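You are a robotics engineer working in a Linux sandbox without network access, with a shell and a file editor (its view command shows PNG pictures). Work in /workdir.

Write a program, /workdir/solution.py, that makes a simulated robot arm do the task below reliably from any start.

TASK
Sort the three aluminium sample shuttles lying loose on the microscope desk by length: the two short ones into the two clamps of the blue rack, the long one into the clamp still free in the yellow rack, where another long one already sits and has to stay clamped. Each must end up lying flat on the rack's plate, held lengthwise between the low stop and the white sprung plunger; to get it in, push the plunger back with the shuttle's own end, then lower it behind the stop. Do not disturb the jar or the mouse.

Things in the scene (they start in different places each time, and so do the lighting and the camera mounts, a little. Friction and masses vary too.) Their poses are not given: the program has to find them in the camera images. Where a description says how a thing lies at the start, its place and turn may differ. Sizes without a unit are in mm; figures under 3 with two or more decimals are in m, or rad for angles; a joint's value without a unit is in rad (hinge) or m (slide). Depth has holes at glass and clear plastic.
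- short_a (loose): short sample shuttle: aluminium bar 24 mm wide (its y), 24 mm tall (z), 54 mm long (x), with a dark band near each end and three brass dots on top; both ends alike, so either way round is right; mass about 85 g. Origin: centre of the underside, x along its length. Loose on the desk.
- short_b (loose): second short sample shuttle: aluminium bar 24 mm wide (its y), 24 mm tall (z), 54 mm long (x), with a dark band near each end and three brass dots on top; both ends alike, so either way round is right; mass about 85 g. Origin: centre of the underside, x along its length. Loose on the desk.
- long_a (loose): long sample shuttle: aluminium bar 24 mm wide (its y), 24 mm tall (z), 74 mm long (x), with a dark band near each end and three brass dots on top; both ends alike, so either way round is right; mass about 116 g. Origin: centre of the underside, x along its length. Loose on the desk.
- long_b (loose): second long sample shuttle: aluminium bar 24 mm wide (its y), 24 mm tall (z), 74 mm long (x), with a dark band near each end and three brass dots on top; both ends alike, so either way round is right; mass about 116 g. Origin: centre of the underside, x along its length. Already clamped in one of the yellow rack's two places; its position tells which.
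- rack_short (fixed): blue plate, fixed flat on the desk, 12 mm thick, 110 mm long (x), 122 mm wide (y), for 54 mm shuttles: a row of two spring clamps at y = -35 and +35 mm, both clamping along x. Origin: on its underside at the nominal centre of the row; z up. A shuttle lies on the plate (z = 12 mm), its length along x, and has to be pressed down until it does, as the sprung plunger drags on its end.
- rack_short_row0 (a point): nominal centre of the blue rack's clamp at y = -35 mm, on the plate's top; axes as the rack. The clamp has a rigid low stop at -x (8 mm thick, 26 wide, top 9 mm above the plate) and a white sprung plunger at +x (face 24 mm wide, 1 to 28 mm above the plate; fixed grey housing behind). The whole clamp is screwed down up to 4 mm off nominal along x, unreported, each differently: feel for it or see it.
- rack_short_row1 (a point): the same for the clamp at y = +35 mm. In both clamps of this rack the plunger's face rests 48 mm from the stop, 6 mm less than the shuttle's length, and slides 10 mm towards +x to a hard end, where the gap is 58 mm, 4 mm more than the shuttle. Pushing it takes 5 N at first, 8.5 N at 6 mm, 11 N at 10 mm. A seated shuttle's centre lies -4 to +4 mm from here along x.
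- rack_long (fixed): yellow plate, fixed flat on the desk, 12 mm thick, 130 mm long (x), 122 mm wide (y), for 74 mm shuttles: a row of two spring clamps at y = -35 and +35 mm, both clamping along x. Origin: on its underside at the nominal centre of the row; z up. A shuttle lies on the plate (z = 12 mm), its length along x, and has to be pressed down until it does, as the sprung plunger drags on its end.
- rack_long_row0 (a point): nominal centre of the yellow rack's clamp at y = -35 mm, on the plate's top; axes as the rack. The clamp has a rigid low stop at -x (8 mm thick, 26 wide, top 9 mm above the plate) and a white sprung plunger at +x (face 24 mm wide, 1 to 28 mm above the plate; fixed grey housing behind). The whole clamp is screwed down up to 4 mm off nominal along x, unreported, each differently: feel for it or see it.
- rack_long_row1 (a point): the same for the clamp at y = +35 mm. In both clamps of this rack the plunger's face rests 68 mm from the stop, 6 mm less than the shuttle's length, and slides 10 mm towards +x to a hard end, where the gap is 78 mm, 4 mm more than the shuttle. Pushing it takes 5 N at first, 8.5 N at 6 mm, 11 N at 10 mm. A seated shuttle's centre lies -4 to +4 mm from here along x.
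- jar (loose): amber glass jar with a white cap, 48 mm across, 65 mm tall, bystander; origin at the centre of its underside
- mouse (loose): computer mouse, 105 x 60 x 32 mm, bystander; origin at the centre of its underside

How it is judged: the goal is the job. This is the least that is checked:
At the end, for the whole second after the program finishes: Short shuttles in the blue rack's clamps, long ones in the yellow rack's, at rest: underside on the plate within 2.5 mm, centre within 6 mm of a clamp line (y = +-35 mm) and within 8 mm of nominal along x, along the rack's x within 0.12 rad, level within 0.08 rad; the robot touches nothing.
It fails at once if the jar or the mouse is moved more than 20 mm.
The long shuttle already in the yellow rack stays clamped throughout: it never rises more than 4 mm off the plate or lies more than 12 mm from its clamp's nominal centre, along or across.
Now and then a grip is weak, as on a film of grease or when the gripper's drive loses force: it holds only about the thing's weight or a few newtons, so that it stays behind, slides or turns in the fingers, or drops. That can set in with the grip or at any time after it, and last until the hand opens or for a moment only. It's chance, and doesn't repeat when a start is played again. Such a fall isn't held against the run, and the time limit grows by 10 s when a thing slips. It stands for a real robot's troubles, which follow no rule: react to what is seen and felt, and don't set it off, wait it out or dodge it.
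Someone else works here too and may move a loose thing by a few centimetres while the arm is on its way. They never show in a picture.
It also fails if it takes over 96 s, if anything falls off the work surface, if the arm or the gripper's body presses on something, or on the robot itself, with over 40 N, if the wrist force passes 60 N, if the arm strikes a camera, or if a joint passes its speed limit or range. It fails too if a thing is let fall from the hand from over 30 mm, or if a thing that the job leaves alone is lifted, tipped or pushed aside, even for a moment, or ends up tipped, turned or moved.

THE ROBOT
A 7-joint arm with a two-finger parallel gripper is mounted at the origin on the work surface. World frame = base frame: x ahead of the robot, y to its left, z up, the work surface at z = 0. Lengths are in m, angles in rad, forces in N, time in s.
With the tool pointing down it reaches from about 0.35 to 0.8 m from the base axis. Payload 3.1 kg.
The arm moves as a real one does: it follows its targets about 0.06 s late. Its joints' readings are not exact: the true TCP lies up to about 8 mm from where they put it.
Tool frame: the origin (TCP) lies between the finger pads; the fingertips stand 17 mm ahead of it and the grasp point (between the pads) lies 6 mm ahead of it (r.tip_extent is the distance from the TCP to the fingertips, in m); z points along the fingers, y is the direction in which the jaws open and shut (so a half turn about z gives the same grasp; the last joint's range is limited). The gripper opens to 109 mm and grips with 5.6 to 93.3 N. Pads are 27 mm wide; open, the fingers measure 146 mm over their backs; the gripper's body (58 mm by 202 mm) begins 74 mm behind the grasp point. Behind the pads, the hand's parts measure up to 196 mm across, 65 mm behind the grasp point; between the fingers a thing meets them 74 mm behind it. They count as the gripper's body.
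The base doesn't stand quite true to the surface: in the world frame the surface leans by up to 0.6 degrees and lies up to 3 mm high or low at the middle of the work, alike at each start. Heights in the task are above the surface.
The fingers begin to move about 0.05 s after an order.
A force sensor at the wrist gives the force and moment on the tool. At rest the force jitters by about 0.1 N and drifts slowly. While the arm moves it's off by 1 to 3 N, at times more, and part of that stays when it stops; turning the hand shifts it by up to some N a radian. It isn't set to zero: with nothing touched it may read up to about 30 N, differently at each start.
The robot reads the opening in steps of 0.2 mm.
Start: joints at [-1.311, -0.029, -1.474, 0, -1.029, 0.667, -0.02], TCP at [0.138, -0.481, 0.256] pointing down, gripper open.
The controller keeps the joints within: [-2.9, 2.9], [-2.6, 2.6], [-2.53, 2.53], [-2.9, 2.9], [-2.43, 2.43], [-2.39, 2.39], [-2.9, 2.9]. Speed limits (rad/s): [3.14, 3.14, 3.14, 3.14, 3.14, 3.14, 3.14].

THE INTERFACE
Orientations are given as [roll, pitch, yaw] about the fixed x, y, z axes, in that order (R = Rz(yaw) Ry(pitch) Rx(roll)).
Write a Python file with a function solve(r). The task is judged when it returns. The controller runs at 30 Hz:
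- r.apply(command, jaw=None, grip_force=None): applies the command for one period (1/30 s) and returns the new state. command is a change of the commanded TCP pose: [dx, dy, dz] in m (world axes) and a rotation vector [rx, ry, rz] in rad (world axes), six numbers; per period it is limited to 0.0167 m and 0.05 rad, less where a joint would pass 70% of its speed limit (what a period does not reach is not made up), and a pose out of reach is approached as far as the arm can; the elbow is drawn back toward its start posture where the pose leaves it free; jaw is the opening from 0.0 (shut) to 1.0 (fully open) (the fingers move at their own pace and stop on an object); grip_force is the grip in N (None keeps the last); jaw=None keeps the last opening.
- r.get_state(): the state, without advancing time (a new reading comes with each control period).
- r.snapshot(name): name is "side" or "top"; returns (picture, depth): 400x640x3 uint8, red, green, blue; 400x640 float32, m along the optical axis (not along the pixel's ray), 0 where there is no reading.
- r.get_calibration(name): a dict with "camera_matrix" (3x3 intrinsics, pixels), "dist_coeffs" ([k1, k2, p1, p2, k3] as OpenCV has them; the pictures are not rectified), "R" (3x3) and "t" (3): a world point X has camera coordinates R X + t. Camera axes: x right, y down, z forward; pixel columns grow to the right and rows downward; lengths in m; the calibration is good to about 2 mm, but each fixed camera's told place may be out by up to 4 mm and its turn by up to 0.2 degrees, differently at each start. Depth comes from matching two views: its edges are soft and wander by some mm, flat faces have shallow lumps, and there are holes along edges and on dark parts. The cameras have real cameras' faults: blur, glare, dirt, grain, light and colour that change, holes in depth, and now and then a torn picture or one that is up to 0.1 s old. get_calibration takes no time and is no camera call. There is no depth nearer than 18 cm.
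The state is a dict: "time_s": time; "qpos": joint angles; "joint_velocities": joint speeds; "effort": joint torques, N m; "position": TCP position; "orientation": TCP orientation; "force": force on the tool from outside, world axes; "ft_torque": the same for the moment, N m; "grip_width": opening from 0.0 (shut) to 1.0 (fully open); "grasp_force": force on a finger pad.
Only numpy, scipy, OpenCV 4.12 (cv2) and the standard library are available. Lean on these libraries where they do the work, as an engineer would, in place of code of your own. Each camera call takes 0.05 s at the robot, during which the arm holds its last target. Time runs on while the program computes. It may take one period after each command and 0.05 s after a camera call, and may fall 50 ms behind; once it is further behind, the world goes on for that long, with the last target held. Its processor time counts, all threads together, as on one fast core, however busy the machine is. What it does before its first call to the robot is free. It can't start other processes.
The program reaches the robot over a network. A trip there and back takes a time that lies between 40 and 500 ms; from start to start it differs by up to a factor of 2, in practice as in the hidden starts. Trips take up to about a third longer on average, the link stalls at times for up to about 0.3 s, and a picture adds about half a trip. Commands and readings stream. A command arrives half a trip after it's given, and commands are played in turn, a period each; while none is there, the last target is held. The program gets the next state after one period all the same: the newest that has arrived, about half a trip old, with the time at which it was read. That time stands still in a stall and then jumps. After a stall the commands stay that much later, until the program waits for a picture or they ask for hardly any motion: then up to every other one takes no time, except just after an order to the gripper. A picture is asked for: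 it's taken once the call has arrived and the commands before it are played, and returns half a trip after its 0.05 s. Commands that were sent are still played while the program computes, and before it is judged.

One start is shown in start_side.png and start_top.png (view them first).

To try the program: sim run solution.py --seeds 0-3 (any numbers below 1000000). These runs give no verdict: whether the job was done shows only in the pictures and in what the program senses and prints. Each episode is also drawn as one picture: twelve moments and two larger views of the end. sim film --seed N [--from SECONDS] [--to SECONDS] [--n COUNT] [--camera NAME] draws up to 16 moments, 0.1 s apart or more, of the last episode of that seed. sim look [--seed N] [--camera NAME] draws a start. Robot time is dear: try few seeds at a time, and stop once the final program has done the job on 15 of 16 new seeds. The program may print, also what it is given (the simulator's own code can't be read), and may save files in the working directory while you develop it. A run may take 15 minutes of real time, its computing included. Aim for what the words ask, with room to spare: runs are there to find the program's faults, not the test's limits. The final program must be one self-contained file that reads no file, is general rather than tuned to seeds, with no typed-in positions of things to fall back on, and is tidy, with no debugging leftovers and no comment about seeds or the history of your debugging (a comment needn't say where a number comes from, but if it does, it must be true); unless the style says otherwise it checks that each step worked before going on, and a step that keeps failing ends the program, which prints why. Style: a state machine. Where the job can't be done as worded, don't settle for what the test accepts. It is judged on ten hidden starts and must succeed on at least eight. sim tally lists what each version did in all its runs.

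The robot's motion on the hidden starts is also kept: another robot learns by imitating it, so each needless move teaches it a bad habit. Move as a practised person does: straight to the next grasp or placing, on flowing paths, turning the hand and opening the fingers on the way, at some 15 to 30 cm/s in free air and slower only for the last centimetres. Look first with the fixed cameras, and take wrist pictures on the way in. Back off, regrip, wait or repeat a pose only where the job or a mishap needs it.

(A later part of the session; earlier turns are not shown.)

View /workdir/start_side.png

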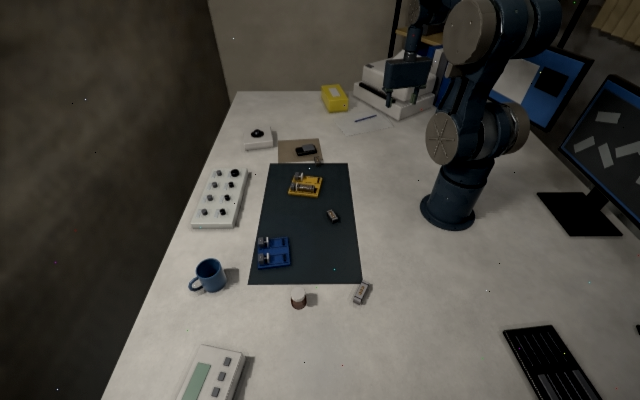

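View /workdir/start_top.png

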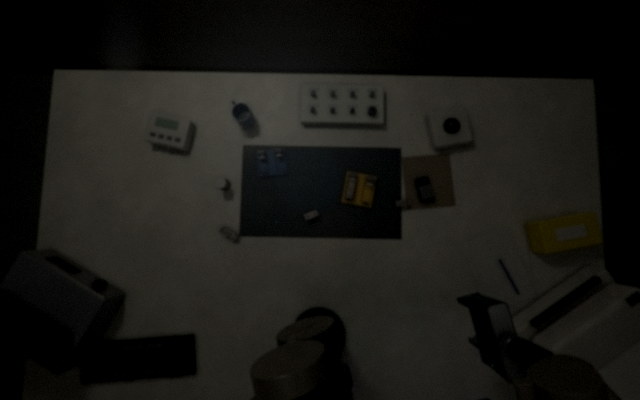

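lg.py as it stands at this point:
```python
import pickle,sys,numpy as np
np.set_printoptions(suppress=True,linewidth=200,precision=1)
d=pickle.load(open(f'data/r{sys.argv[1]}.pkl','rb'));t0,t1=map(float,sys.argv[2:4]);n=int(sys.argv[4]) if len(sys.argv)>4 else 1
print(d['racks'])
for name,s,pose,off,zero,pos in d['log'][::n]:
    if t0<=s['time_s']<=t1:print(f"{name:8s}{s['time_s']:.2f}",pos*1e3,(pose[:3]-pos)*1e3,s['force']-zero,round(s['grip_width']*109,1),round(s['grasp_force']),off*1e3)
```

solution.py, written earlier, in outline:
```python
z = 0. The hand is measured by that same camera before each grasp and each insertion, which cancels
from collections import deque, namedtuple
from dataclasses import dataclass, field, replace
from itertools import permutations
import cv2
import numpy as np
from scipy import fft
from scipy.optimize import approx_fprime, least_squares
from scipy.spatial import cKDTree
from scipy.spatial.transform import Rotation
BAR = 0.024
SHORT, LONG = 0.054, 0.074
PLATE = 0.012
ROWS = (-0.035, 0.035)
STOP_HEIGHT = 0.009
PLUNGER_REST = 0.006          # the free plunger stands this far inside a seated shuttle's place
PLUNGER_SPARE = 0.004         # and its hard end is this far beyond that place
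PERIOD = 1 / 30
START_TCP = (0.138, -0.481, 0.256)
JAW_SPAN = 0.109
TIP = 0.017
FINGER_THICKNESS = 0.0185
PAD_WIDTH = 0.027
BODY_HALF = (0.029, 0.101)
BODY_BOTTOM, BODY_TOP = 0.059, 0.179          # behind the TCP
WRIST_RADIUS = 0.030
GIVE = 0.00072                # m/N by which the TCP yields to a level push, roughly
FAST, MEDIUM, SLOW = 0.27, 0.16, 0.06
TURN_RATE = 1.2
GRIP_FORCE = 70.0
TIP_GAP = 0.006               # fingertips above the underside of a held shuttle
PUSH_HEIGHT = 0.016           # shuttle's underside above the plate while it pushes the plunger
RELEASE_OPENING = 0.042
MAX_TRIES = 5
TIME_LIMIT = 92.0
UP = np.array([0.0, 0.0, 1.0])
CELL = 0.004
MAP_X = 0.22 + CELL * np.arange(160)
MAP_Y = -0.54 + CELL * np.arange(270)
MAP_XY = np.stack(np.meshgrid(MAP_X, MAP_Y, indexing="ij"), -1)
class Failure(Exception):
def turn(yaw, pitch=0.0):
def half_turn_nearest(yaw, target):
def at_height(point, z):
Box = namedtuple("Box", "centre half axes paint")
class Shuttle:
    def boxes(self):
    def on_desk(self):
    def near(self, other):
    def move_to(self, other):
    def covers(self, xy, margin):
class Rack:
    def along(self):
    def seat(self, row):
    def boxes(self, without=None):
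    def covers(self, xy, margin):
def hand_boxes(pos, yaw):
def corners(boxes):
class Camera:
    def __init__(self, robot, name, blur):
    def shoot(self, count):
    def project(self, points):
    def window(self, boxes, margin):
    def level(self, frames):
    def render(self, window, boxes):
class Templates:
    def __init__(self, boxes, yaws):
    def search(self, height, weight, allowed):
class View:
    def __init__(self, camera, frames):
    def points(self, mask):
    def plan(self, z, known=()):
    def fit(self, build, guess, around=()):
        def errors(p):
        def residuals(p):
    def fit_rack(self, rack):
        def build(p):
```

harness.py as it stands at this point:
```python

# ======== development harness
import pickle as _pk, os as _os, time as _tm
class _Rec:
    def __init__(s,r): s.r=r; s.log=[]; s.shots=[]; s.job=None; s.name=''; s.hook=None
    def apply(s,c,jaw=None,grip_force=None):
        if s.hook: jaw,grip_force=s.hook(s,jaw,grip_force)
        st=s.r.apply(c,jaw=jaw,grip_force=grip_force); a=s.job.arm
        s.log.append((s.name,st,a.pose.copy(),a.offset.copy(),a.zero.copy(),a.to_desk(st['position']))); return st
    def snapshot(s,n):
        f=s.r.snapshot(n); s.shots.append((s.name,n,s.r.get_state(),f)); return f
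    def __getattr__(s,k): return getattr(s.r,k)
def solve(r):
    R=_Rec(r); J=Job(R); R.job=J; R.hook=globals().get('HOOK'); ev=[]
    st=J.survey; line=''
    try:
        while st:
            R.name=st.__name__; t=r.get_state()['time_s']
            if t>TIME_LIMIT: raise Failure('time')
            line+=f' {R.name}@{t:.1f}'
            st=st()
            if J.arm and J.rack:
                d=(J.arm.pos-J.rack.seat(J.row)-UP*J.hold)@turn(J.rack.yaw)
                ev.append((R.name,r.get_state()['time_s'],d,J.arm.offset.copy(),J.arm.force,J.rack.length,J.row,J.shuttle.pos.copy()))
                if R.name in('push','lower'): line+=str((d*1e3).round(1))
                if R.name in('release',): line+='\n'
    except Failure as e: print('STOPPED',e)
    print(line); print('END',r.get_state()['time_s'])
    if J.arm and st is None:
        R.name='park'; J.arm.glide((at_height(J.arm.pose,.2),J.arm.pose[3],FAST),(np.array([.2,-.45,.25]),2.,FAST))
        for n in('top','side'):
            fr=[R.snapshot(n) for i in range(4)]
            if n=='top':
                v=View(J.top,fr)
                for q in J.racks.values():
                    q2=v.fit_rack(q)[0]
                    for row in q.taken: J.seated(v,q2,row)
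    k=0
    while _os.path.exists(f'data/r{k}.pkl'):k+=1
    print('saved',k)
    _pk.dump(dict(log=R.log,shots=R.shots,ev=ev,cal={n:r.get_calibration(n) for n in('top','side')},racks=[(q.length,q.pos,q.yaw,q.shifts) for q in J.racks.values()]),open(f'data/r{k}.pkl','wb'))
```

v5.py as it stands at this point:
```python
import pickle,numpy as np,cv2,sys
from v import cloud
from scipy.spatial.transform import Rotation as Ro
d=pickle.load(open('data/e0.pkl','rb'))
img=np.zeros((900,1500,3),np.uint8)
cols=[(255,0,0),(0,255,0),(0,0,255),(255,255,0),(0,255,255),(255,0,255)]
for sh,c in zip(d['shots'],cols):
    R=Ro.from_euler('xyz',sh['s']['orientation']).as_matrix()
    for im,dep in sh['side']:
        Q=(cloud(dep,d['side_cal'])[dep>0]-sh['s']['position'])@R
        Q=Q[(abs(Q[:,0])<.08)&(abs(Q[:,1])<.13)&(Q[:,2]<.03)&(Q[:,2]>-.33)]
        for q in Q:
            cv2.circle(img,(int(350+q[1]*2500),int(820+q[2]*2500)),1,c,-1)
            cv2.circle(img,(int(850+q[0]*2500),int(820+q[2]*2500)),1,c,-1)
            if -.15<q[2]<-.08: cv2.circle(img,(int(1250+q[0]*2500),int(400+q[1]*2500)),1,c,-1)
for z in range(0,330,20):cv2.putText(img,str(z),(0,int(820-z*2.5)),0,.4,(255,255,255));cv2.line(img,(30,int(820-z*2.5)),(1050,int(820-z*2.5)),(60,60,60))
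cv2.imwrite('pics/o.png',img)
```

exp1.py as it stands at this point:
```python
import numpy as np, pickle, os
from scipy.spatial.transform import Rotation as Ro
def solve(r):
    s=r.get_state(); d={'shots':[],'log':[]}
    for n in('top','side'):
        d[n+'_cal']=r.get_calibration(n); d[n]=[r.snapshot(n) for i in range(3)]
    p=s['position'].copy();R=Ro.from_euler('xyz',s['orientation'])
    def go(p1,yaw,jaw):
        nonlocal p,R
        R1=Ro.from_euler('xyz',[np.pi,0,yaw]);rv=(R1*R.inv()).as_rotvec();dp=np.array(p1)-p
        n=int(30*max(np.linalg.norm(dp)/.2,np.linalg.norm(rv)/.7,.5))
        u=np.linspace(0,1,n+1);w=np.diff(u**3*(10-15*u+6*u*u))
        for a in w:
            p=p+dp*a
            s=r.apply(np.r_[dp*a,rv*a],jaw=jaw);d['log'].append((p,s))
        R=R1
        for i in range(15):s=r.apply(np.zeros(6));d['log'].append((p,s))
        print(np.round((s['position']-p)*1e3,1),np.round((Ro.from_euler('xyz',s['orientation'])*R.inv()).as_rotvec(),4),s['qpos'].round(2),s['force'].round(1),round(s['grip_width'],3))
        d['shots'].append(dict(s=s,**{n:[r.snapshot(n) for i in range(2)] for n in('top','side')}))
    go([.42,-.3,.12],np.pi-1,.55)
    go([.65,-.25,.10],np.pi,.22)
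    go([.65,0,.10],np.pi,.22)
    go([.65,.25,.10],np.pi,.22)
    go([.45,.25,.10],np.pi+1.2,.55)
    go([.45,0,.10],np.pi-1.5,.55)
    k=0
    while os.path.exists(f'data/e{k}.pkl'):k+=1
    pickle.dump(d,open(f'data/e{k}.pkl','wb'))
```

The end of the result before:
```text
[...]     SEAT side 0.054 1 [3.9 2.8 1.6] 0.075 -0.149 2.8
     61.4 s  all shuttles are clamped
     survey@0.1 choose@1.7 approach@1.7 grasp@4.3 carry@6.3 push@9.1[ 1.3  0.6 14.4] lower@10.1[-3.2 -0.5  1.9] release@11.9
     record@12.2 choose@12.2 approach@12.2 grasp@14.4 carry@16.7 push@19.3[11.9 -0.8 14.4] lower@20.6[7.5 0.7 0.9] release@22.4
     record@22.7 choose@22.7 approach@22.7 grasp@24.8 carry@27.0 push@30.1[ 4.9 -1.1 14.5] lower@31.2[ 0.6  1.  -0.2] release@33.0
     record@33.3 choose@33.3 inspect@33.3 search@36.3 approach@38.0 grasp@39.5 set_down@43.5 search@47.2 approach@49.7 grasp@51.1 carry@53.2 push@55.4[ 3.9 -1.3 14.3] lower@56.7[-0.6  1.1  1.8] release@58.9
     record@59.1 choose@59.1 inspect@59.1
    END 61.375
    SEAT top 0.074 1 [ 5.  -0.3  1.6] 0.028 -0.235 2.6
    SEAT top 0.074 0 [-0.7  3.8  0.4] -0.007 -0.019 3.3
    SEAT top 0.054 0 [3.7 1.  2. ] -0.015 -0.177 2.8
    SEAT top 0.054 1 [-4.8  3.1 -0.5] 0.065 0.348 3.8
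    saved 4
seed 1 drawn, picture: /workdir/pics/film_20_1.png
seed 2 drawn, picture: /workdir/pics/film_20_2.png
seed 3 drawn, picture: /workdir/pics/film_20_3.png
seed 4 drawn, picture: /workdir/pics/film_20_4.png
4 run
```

```bash
cd /workdir; ls -la data/r*; python3 lg.py 3 16.6 18.7 2; python3 lg.py 3 23.7 25.3 2; sim film --seed 2 --from 28 --to 42 --n 16 --camera side
```

```text
-rw-r--r-- 1 agent agent 16488935 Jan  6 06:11 data/r0.pkl
-rw-r--r-- 1 agent agent 42066830 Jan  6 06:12 data/r1.pkl
-rw-r--r-- 1 agent agent 54568451 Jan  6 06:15 data/r2.pkl
-rw-r--r-- 1 agent agent 65595541 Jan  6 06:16 data/r3.pkl
-rw-r--r-- 1 agent agent 67108864 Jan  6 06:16 data/r4.pkl
-rw-r--r-- 1 agent agent 67108864 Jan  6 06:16 data/r5.pkl
[(0.074, array([0.7, 0.3, 0. ]), np.float64(6.232223509789147), (np.float64(-0.0014201809638631304), np.float64(-0.0026321948658507123))), (0.054, array([ 0.6, -0.1,  0. ]), np.float64(0.18044574162964916), (np.float64(-0.004668975180373466), np.float64(0.0022034738852667914)))]
grasp   16.65 [538.1 154.8  30.8] [-0.2 -0.6 -5.4] [-0.1 -0.1  0. ] 56.1 0 [-2.7  1.6 -2.2]
grasp   16.72 [537.9 154.7  28.1] [-0.  -0.5 -3.9] [-0.3  0.1 -0.1] 56.1 0 [-2.7  1.6 -2.2]
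grasp   16.78 [537.9 154.7  25.9] [-0.  -0.4 -2.5] [-0.2 -0.1 -0.2] 56.1 0 [-2.7  1.6 -2.2]
grasp   16.84 [538.  154.7  24.6] [-0.1 -0.5 -1.5] [ 0.1  0.  -0.3] 56.1 0 [-2.7  1.6 -2.2]
grasp   16.92 [538.  154.7  23.4] [-0.1 -0.4 -0.4] [ 0.1 -0.1  0.1] 56.1 0 [-2.7  1.6 -2.2]
grasp   16.98 [538.  154.7  22.8] [-0.1 -0.5  0.2] [-0.2 -0.1  0. ] 56.1 0 [-2.7  1.6 -2.2]
grasp   17.05 [538.1 154.8  22.6] [-0.2 -0.5  0.4] [-0.1 -0.1  0.2] 54.5 0 [-2.7  1.6 -2.2]
grasp   17.11 [538.1 154.7  22.7] [-0.2 -0.5  0.3] [-0.3 -0.1  0.3] 46.5 0 [-2.7  1.6 -2.2]
grasp   17.18 [538.3 154.8  22.7] [-0.4 -0.5  0.3] [-0.1  0.1  0.3] 32.5 0 [-2.7  1.6 -2.2]
grasp   17.25 [538.3 154.8  22.8] [-0.4 -0.5  0.2] [-0.3  0.1 -0.3] 23.5 70 [-2.7  1.6 -2.2]
grasp   17.32 [538.2 154.8  22.7] [-0.3 -0.5  0.3] [-0.1 -0.  -0.3] 23.5 70 [-2.7  1.6 -2.2]
carry   17.38 [538.2 154.8  22.7] [-0.3 -0.5  0.5] [-0.1 -0.1 -0.4] 23.5 70 [-2.7  1.6 -2.2]
carry   17.45 [538.3 154.8  22.7] [-0.4 -0.5  1.4] [0.  0.2 0.3] 23.7 39 [-2.7  1.6 -2.2]
carry   17.52 [538.3 154.8  22.7] [-0.4 -0.5  3.4] [ 0.1 -0.   0.7] 23.9 6 [-2.7  1.6 -2.2]
carry   17.52 [538.3 154.8  22.7] [-0.4 -0.5  6.8] [ 0.1 -0.   0.7] 23.9 6 [-2.7  1.6 -2.2]
carry   17.65 [537.3 154.5  23.6] [ 0.6 -0.2 10.6] [-1.  -0.5 -0.9] 23.9 5 [-2.7  1.6 -2.2]
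carry   17.72 [536.9 154.4  25.6] [ 1.  -0.2 14.6] [ 0.8  0.7 -1.4] 23.9 5 [-2.7  1.6 -2.2]
carry   17.77 [536.  154.1  29. ] [ 1.9 -0.6 18.2] [-0.9 -0.3 -1.6] 23.9 5 [-2.7  1.6 -2.2]
carry   17.85 [536.6 154.2  36.1] [ 1.5 -2.5 18.4] [ 0.1  0.  -1. ] 23.7 5 [-2.7  1.6 -2.2]
carry   17.92 [538.2 154.5  44.1] [ 0.3 -6.4 17.6] [ 0.6  0.6 -0.2] 9.2 0 [-2.7  1.6 -2.2]
carry   17.98 [538.8 153.8  51.4] [  0.1 -10.7  16.9] [-0.1  0.7  0.3] 2.7 0 [-2.7  1.6 -2.2]
carry   18.05 [539.2 150.9  60.1] [  0.2 -13.7  13.5] [0.2 1.1 0.3] 0.6 0 [-2.7  1.6 -2.2]
carry   18.12 [539.8 146.3  67.2] [  0.3 -15.4  10.5] [0.4 0.5 0.6] 0.4 0 [-2.7  1.6 -2.2]
carry   18.18 [540.5 140.4  73.4] [  0.1 -15.7   7. ] [0.1 0.5 0.8] 0.4 0 [-2.7  1.6 -2.2]
carry   18.25 [541.4 134.   78.2] [ -0.2 -15.4   3.6] [0.3 0.2 1.2] 0.4 0 [-2.7  1.6 -2.2]
carry   18.32 [542.1 127.5  81.5] [ -0.4 -14.5   0.8] [0.3 0.5 0.1] 0.4 0 [-2.7  1.6 -2.2]
carry   18.38 [543.  121.2  83.7] [ -0.9 -12.6  -1.4] [ 0.  -0.   0.5] 0.4 0 [-2.7  1.6 -2.2]
carry   18.45 [544.1 115.3  84.9] [-1.8 -9.3 -2.5] [0.1 0.1 0.7] 0.4 0 [-2.7  1.6 -2.2]
carry   18.52 [544.1 110.   84.8] [-1.7 -5.3 -2.4] [ 0.  -0.2  0.6] 0.4 0 [-2.7  1.6 -2.2]
carry   18.57 [543.8 107.1  84.4] [-1.4 -2.6 -2. ] [-0.5 -0.9  0.2] 0.4 0 [-2.7  1.6 -2.2]
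search  18.65 [543.6 104.6  83.9] [-1.3 -0.2 -1.5] [ 0.2 -0.4  0.1] 0.4 0 [-2.7  1.6 -2.2]
[(0.074, array([0.7, 0.3, 0. ]), np.float64(6.232223509789147), (np.float64(-0.0014201809638631304), np.float64(-0.0026321948658507123))), (0.054, array([ 0.6, -0.1,  0. ]), np.float64(0.18044574162964916), (np.float64(-0.004668975180373466), np.float64(0.0022034738852667914)))]
grasp   23.74 [530.2 152.1  22.9] [-0.1 -0.5  0.1] [-0.2 -0.  -0.2] 56.1 0 [-3.1  1.7 -3. ]
grasp   23.82 [530.3 152.1  22.7] [-0.2 -0.5  0.3] [-0.2 -0.  -0. ] 56.1 0 [-3.1  1.7 -3. ]
grasp   23.88 [530.4 152.1  22.7] [-0.3 -0.5  0.3] [-0.   0.1 -0.1] 55.3 0 [-3.1  1.7 -3. ]
grasp   23.94 [530.5 152.1  22.7] [-0.4 -0.6  0.3] [ 0.3  0.1 -0. ] 47.8 0 [-3.1  1.7 -3. ]
grasp   24.02 [530.4 152.1  22.7] [-0.3 -0.5  0.3] [-0.1  0.2 -0.2] 34.2 0 [-3.1  1.7 -3. ]
grasp   24.08 [530.5 152.1  22.8] [-0.4 -0.5  0.2] [-0.1  0.3 -0.7] 23.5 70 [-3.1  1.7 -3. ]
grasp   24.15 [530.4 152.1  22.7] [-0.3 -0.5  0.3] [-0.2 -0.1  3.4] 23.5 70 [-3.1  1.7 -3. ]
carry   24.21 [530.5 152.1  22.7] [-0.4 -0.5  0.5] [-0.1  0.  -0.6] 23.5 70 [-3.1  1.7 -3. ]
carry   24.28 [530.5 152.1  22.8] [-0.4 -0.6  1.4] [-0.1  0.2  0. ] 23.7 30 [-3.1  1.7 -3. ]
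carry   24.35 [530.6 152.1  22.8] [-0.5 -0.6  3.4] [-0.   0.1  0.6] 23.9 3 [-3.1  1.7 -3. ]
carry   24.42 [530.4 152.1  22.8] [-0.3 -0.5  6.8] [ 0.5  0.3 -0.5] 23.9 2 [-3.1  1.7 -3. ]
carry   24.48 [528.9 151.7  23.6] [ 1.2 -0.1 10.7] [ 0.4  0.2 -1.4] 23.9 2 [-3.1  1.7 -3. ]
carry   24.55 [527.7 151.3  26.8] [ 2.4  0.2 13.5] [-0.6 -0.2 -1.7] 23.9 2 [-3.1  1.7 -3. ]
carry   24.61 [528.4 151.4  31.8] [ 1.8 -0.6 15.4] [-0.3  0.1 -1.1] 23.9 2 [-3.1  1.7 -3. ]
carry   24.68 [529.7 151.7  39.1] [ 0.7 -2.7 15.5] [ 0.2  0.5 -1.1] 20.9 0 [-3.1  1.7 -3. ]
carry   24.75 [530.7 151.5  48.2] [ 0.2 -6.  13.6] [ 0.7  1.2 -1.3] 4.2 0 [-3.1  1.7 -3. ]
carry   24.80 [531.  150.4  54.2] [ 0.4 -9.5 14.1] [ 0.2  1.  -0.6] 1.5 0 [-3.1  1.7 -3. ]
carry   24.88 [531.8 146.2  63.6] [  0.3 -10.4  10. ] [-0.1  0.7 -0.1] 0.4 0 [-3.1  1.7 -3. ]
carry   24.94 [532.5 142.   69.6] [  0.2 -11.5   8.1] [ 0.   0.6 -0.2] 0.4 0 [-3.1  1.7 -3. ]
carry   25.02 [533.6 135.8  75.9] [ -0.2 -10.6   4.5] [ 0.1 -0.4  0.4] 0.4 0 [-3.1  1.7 -3. ]
carry   25.08 [534.4 130.3  79.9] [ -0.4 -10.3   1.9] [0.5 0.4 0.9] 0.4 0 [-3.1  1.7 -3. ]
carry   25.13 [534.9 126.3  81.9] [ -0.3 -10.9   0.4] [0.5 0.6 0.5] 0.4 0 [-3.1  1.7 -3. ]
carry   25.21 [535.6 120.3  83.6] [-0.6 -8.4 -1.2] [-0.2 -0.   0.3] 0.4 0 [-3.1  1.7 -3. ]
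carry   25.28 [536.7 115.   84.4] [-1.4 -4.9 -2. ] [ 0.4 -0.2  0.3] 0.4 0 [-3.1  1.7 -3. ]
picture: /workdir/pics/part_0_2.png
```

View /workdir/pics/part_0_2.png

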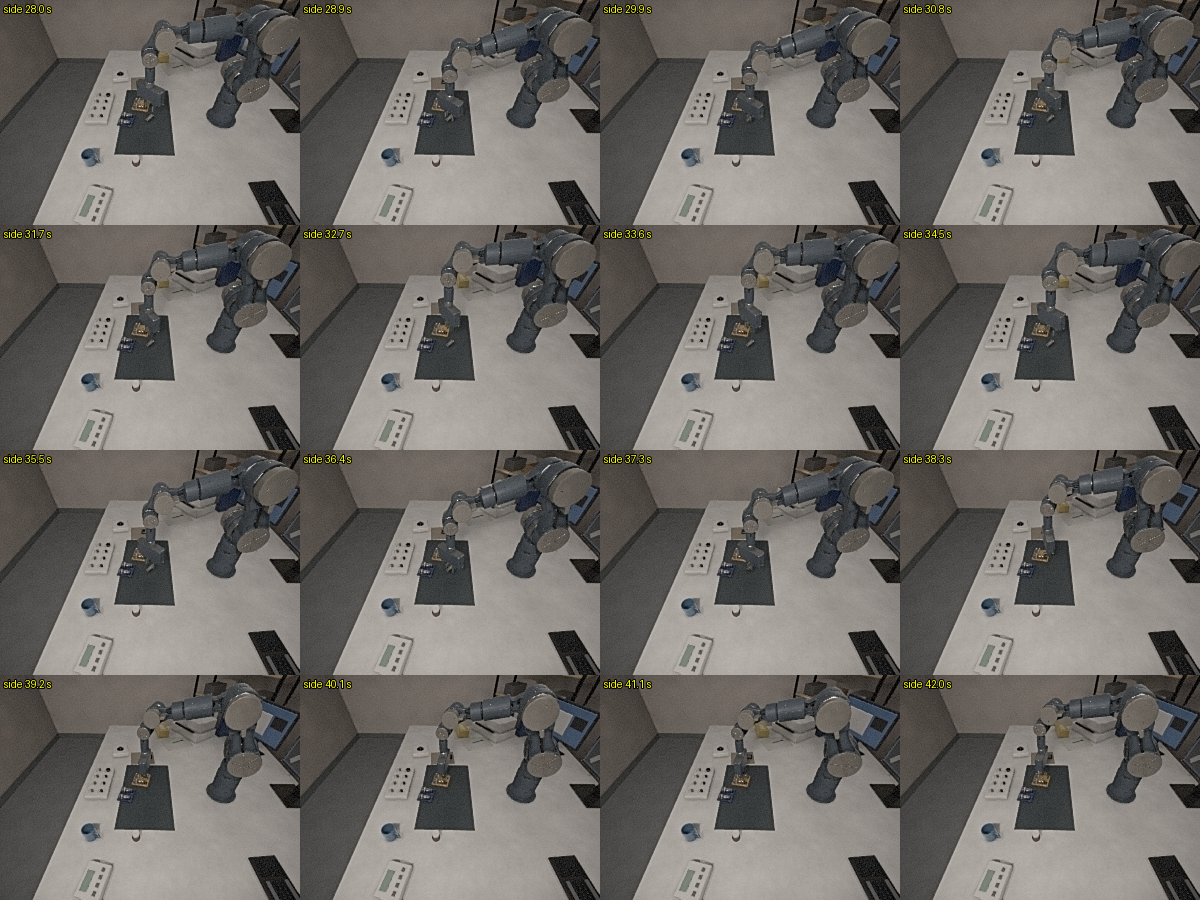

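```bash
cd /workdir; rm data/r4.pkl data/r5.pkl; cat > off.py <<'E'
import pickle,zlib,numpy as np,cv2
from solution import *
np.set_printoptions(suppress=True,linewidth=200,precision=1)
cv2.setNumThreads(1)
class Fake:
    def __init__(s,cal):s.cal=cal
    def get_calibration(s,n):return s.cal[n]
def load(k):
    b=open(f'data/r{k}.pkl','rb').read()
    d=pickle.loads(zlib.decompress(b) if b[0]==0x78 else b)
    d['shots']=[(a,n,s,(f[0],f[1].astype('f')/1e4 if f[1].dtype==np.uint16 else f[1])) for a,n,s,f in d['shots']]
    cams={}
    for n,bl in(('top',1.1),('side',.6)):
        c=Camera(Fake(d['cal']),n,bl);c.level([f for a,m,s,f in d['shots'] if m==n][:3]);cams[n]=c
    d['cams']=cams
    return d
def pose(c,s):
    return (s['position']-c.desk_origin)@c.desk_axes, c.desk_axes.T@Rotation.from_euler('xyz',s['orientation']).as_matrix()
E
cat > t5.py <<'E'
from off import *
tiles=[]
for k in (1,2,3):
    d=load(k);c=d['cams']['side'];last=None
    for a,n,s,f in d['shots']:
        if n!='side' or a not in('approach','carry','search') or a==last:continue
        last=a
        p,R=pose(c,s);v=View(c,[f]);o=v.hand_offset(p,R);p=p+o
        w=s['grip_width']*.109/2
        B=[Box(p+R@[0,0,-(.179+.068)/2],(.029,.101,.0555),R,'h')]+[Box(p+R@[0,sg*(w+.005),-.005],(.0135,.005,.022),R,'f') for sg in(-1,1)]
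        cen=c.project(p+UP*.09).round();Z=5
        im=cv2.getRectSubPix(f[0][...,::-1].copy(),(66,96),tuple(cen+.5));im=((im/np.percentile(im,98)).clip(0,1)**.6*255).astype('u1')
        im=cv2.resize(im,None,fx=Z,fy=Z,interpolation=cv2.INTER_CUBIC)
        for b in B:
            uv=(c.project(corners([b]))-cen+[32,47]+.5)*Z-.5
            cv2.polylines(im,[cv2.convexHull((uv*16).astype('i'))],True,(0,0,255),1,cv2.LINE_AA,4)
        tiles.append(im)
cv2.imwrite('pics/o.png',np.vstack([np.hstack(tiles[i*6:i*6+6]) for i in range(3)]))
E
python3 t5.py
```

View /workdir/pics/o.png

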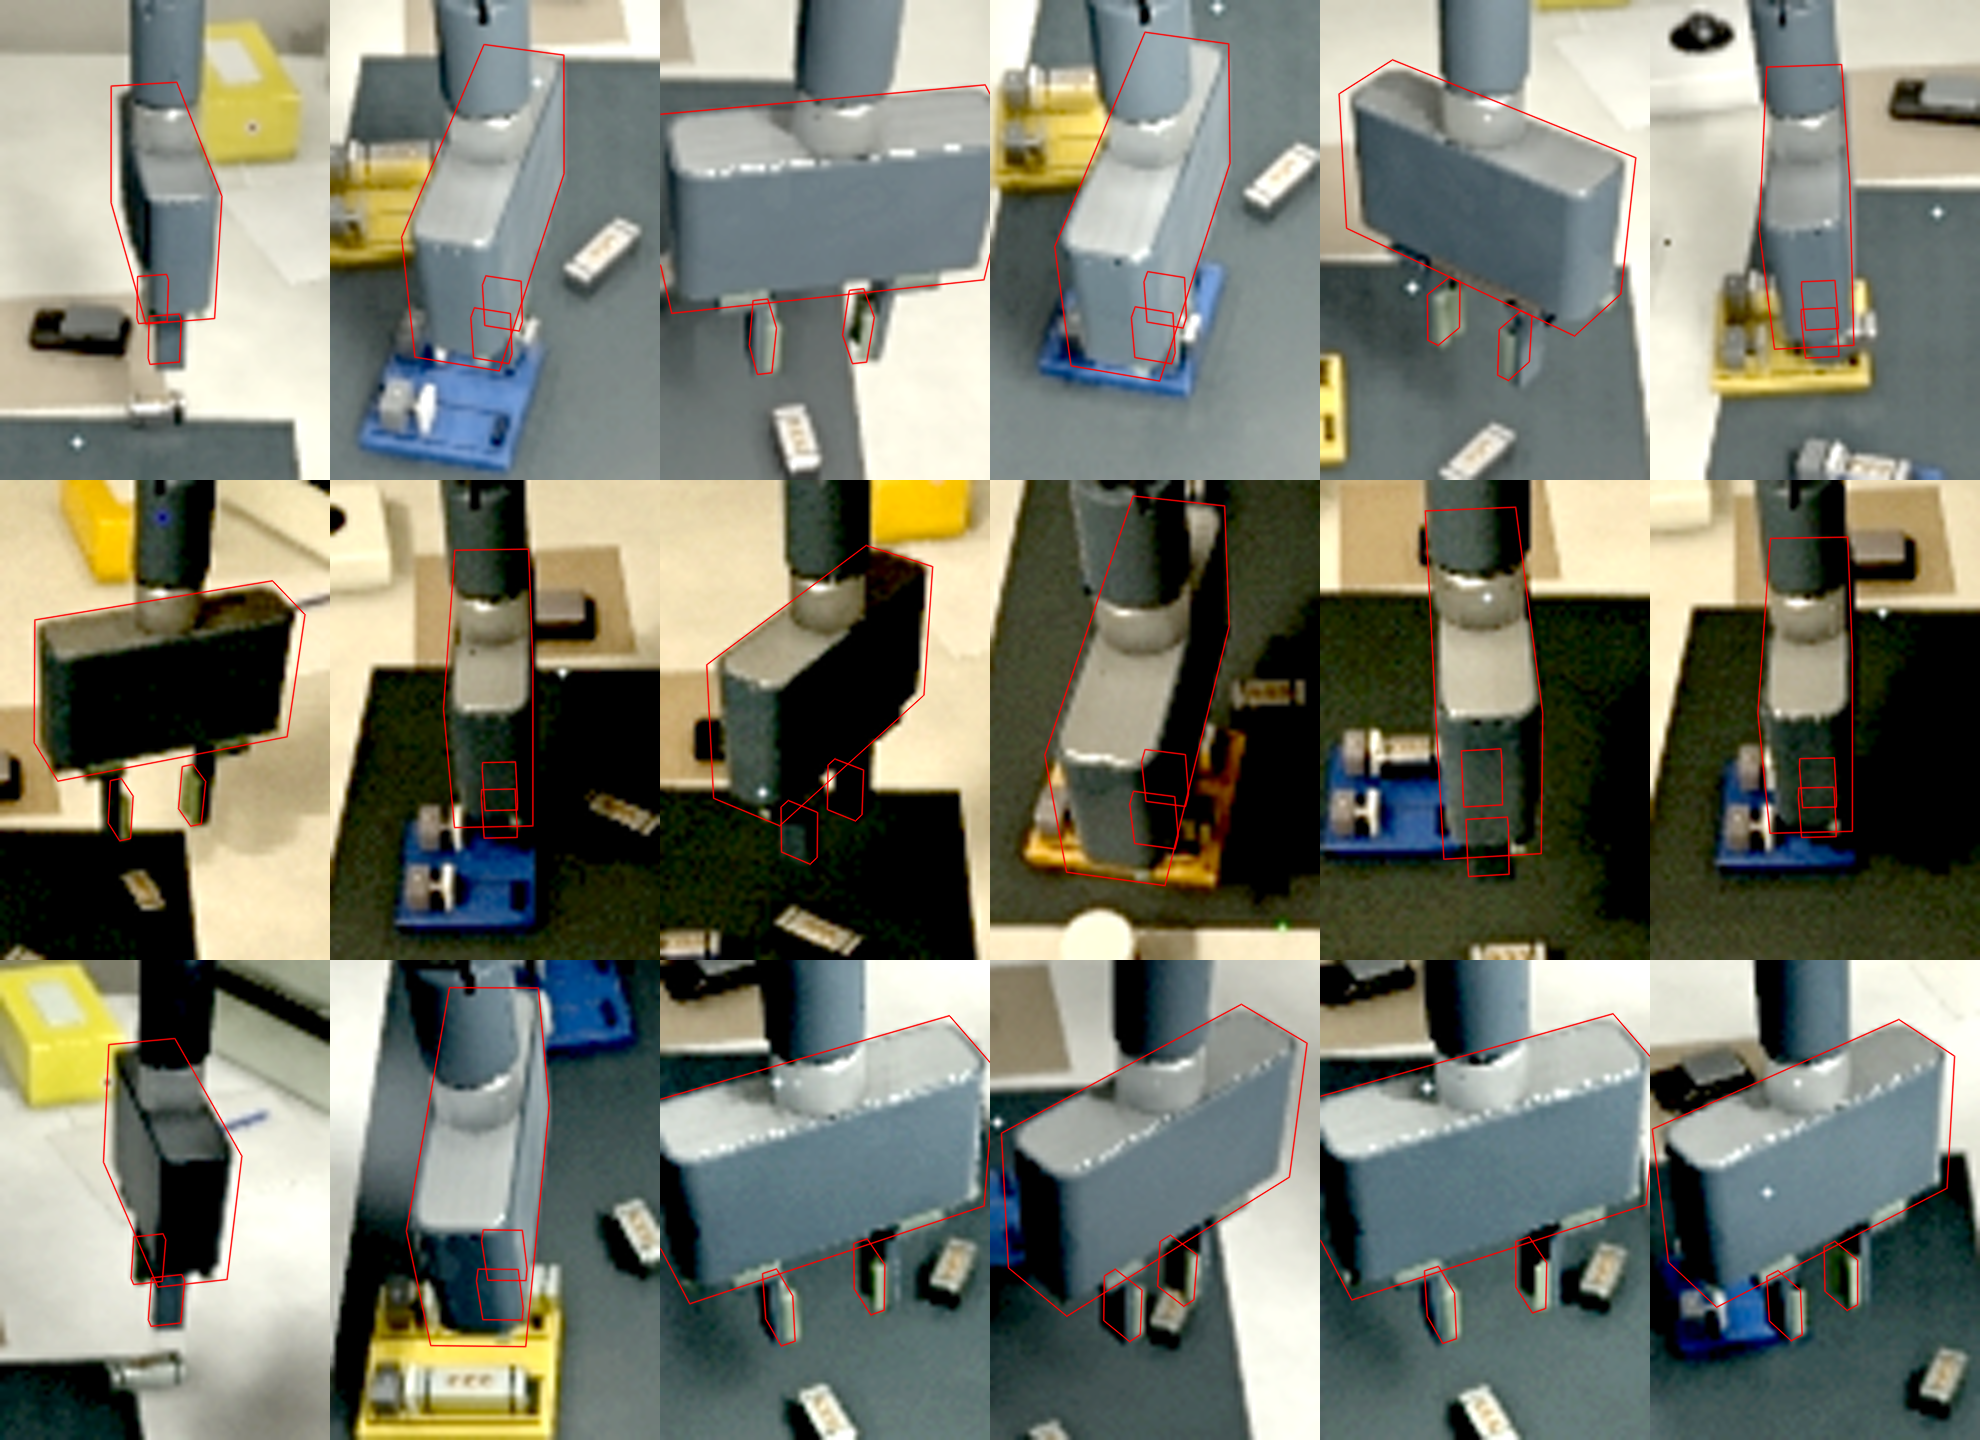

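```bash
cd /workdir; cat > t6.py <<'E'
from off import *
from scipy.ndimage import map_coordinates
# silhouette widths from colour edges: wrist cylinder, and body along its length/width
out={'cyl':[],'len':[],'wid':[]}
def edge(im,c,P0,dirv,r0):
    # strongest colour step along dirv near r0
    t=np.arange(r0-.012,r0+.012,.0003);uv=c.project(P0[:,None]+t[None,:,None]*dirv)
    prof=np.stack([map_coordinates(im[...,i],[uv[...,1],uv[...,0]],order=1).mean(0) for i in range(3)],-1)
    g=cv2.GaussianBlur(np.linalg.norm(np.gradient(prof,axis=0),axis=1)[:,None],(0,0),4)[:,0];i=g.argmax()
    return t[i],g[i]
def one(c,s,f):
    p,R=pose(c,s);o=View(c,[f]).hand_offset(p,R)
    if o is None:return
    p=p+o;im=f[0].astype('f');los=at_height(c.eye-p,0);los/=np.linalg.norm(los);side=np.cross(UP,los)
    P=p+np.linspace(.225,.285,12)[:,None]*UP
    (a,ga),(b,gb)=edge(im,c,P,side,.028),edge(im,c,P,-side,.028)
    if min(ga,gb)>1:out['cyl'].append(((a+b)/2,(a-b)/2))
    P=p+np.linspace(.10,.16,12)[:,None]*UP
    if abs(R[:,1]@los)<.2:
        (a,ga),(b,gb)=edge(im,c,P,R[:,1],.1),edge(im,c,P,-R[:,1],.1)
        out['len'].append(((a+b)/2,(a-b)/2,R[:,1]@los))
    if abs(R[:,0]@los)<.12:
        P=P+los*.085
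        (a,ga),(b,gb)=edge(im,c,P,R[:,0],.028),edge(im,c,P,-R[:,0],.028)
        out['wid'].append(((a+b)/2,(a-b)/2,R[:,0]@los))
for k in (1,2,3):
    d=load(k)
    for a,n,s,f in d['shots']:
        if n=='side' and a in('approach','carry','search'):one(d['cams']['side'],s,f)
for k in range(3):
    d=pickle.load(open(f'data/e{k}.pkl','rb'));c=Camera(Fake({'side':d['side_cal']}),'side',.6);c.level(d['side'])
    for sh in d['shots']:one(c,sh['s'],sh['side'][0])
for k,v in out.items():print(k,np.median(v,0)*1e3,'\n',np.array(v).T*1e3)
E
python3 t6.py
```

```text
cyl [29.1  0.3] 
 [[29.4 29.4 29.2 28.8 28.2 28.3 28.6 28.9 28.9 29.1 29.2 29.2 29.1 28.6 29.8 29.8 29.2 29.2 29.2 29.1 29.1 29.1 28.8 37.5 37.5 29.1 28.9 29.1 29.1 29.1 29.2 28.9 29.1 28.9 28.9 29.1 29.1 29.1 28.6
  28.6 28.8 28.8 29.2 29.1 30.3 28.5 29.1 29.1 29.4 29.5 27.9 29.5 29.4 29.5 28.6 28.9 30.6 28.6 28.6]
 [ 0.8  0.2  0.  -0.5 -1.1 -1.8 -0.6  1.5  0.6 -3.2  2.7  5.1  3.2  0.3 -0.3 -0.3  0.6  0.   0.9  2.   5.   4.1 -1.7 -1.7 -0.5 -2.  -1.8 -1.7 -1.4 -2.  -2.1 -1.5 -2.  -1.5 -0.3 -0.5  0.8  1.1  0.3
   0.  -1.1  2.3  7.5  6.8  7.7  2.6  2.6 -0.5  7.1  5.4  3.5  1.2  2.  -0.3  6.   6.9  7.4  1.2  0.3]]
len [103.1  -5.8 177.3] 
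 [[103.7 103.1 102.8]
 [ -5.8  -6.4  -3.4]
 [177.3 168.  178.8]]
wid [25.9 -3.7 62.4] 
 [[ 36.6  36.9  31.5  22.6  23.5  23.8  24.   23.7  31.3  24.   24.3  32.5  28.5  27.6]
 [ -2.6  -3.2   0.2  -6.6  -7.5  -3.6  -3.8  -3.2  -3.3  -8.   -8.3   0.6  -4.4  -5. ]
 [ 62.7  62.   57.9  61.1  58.9 -39.  -39.8 -38.3  62.8  66.4  65.5 104.  109.7 101.3]]
```

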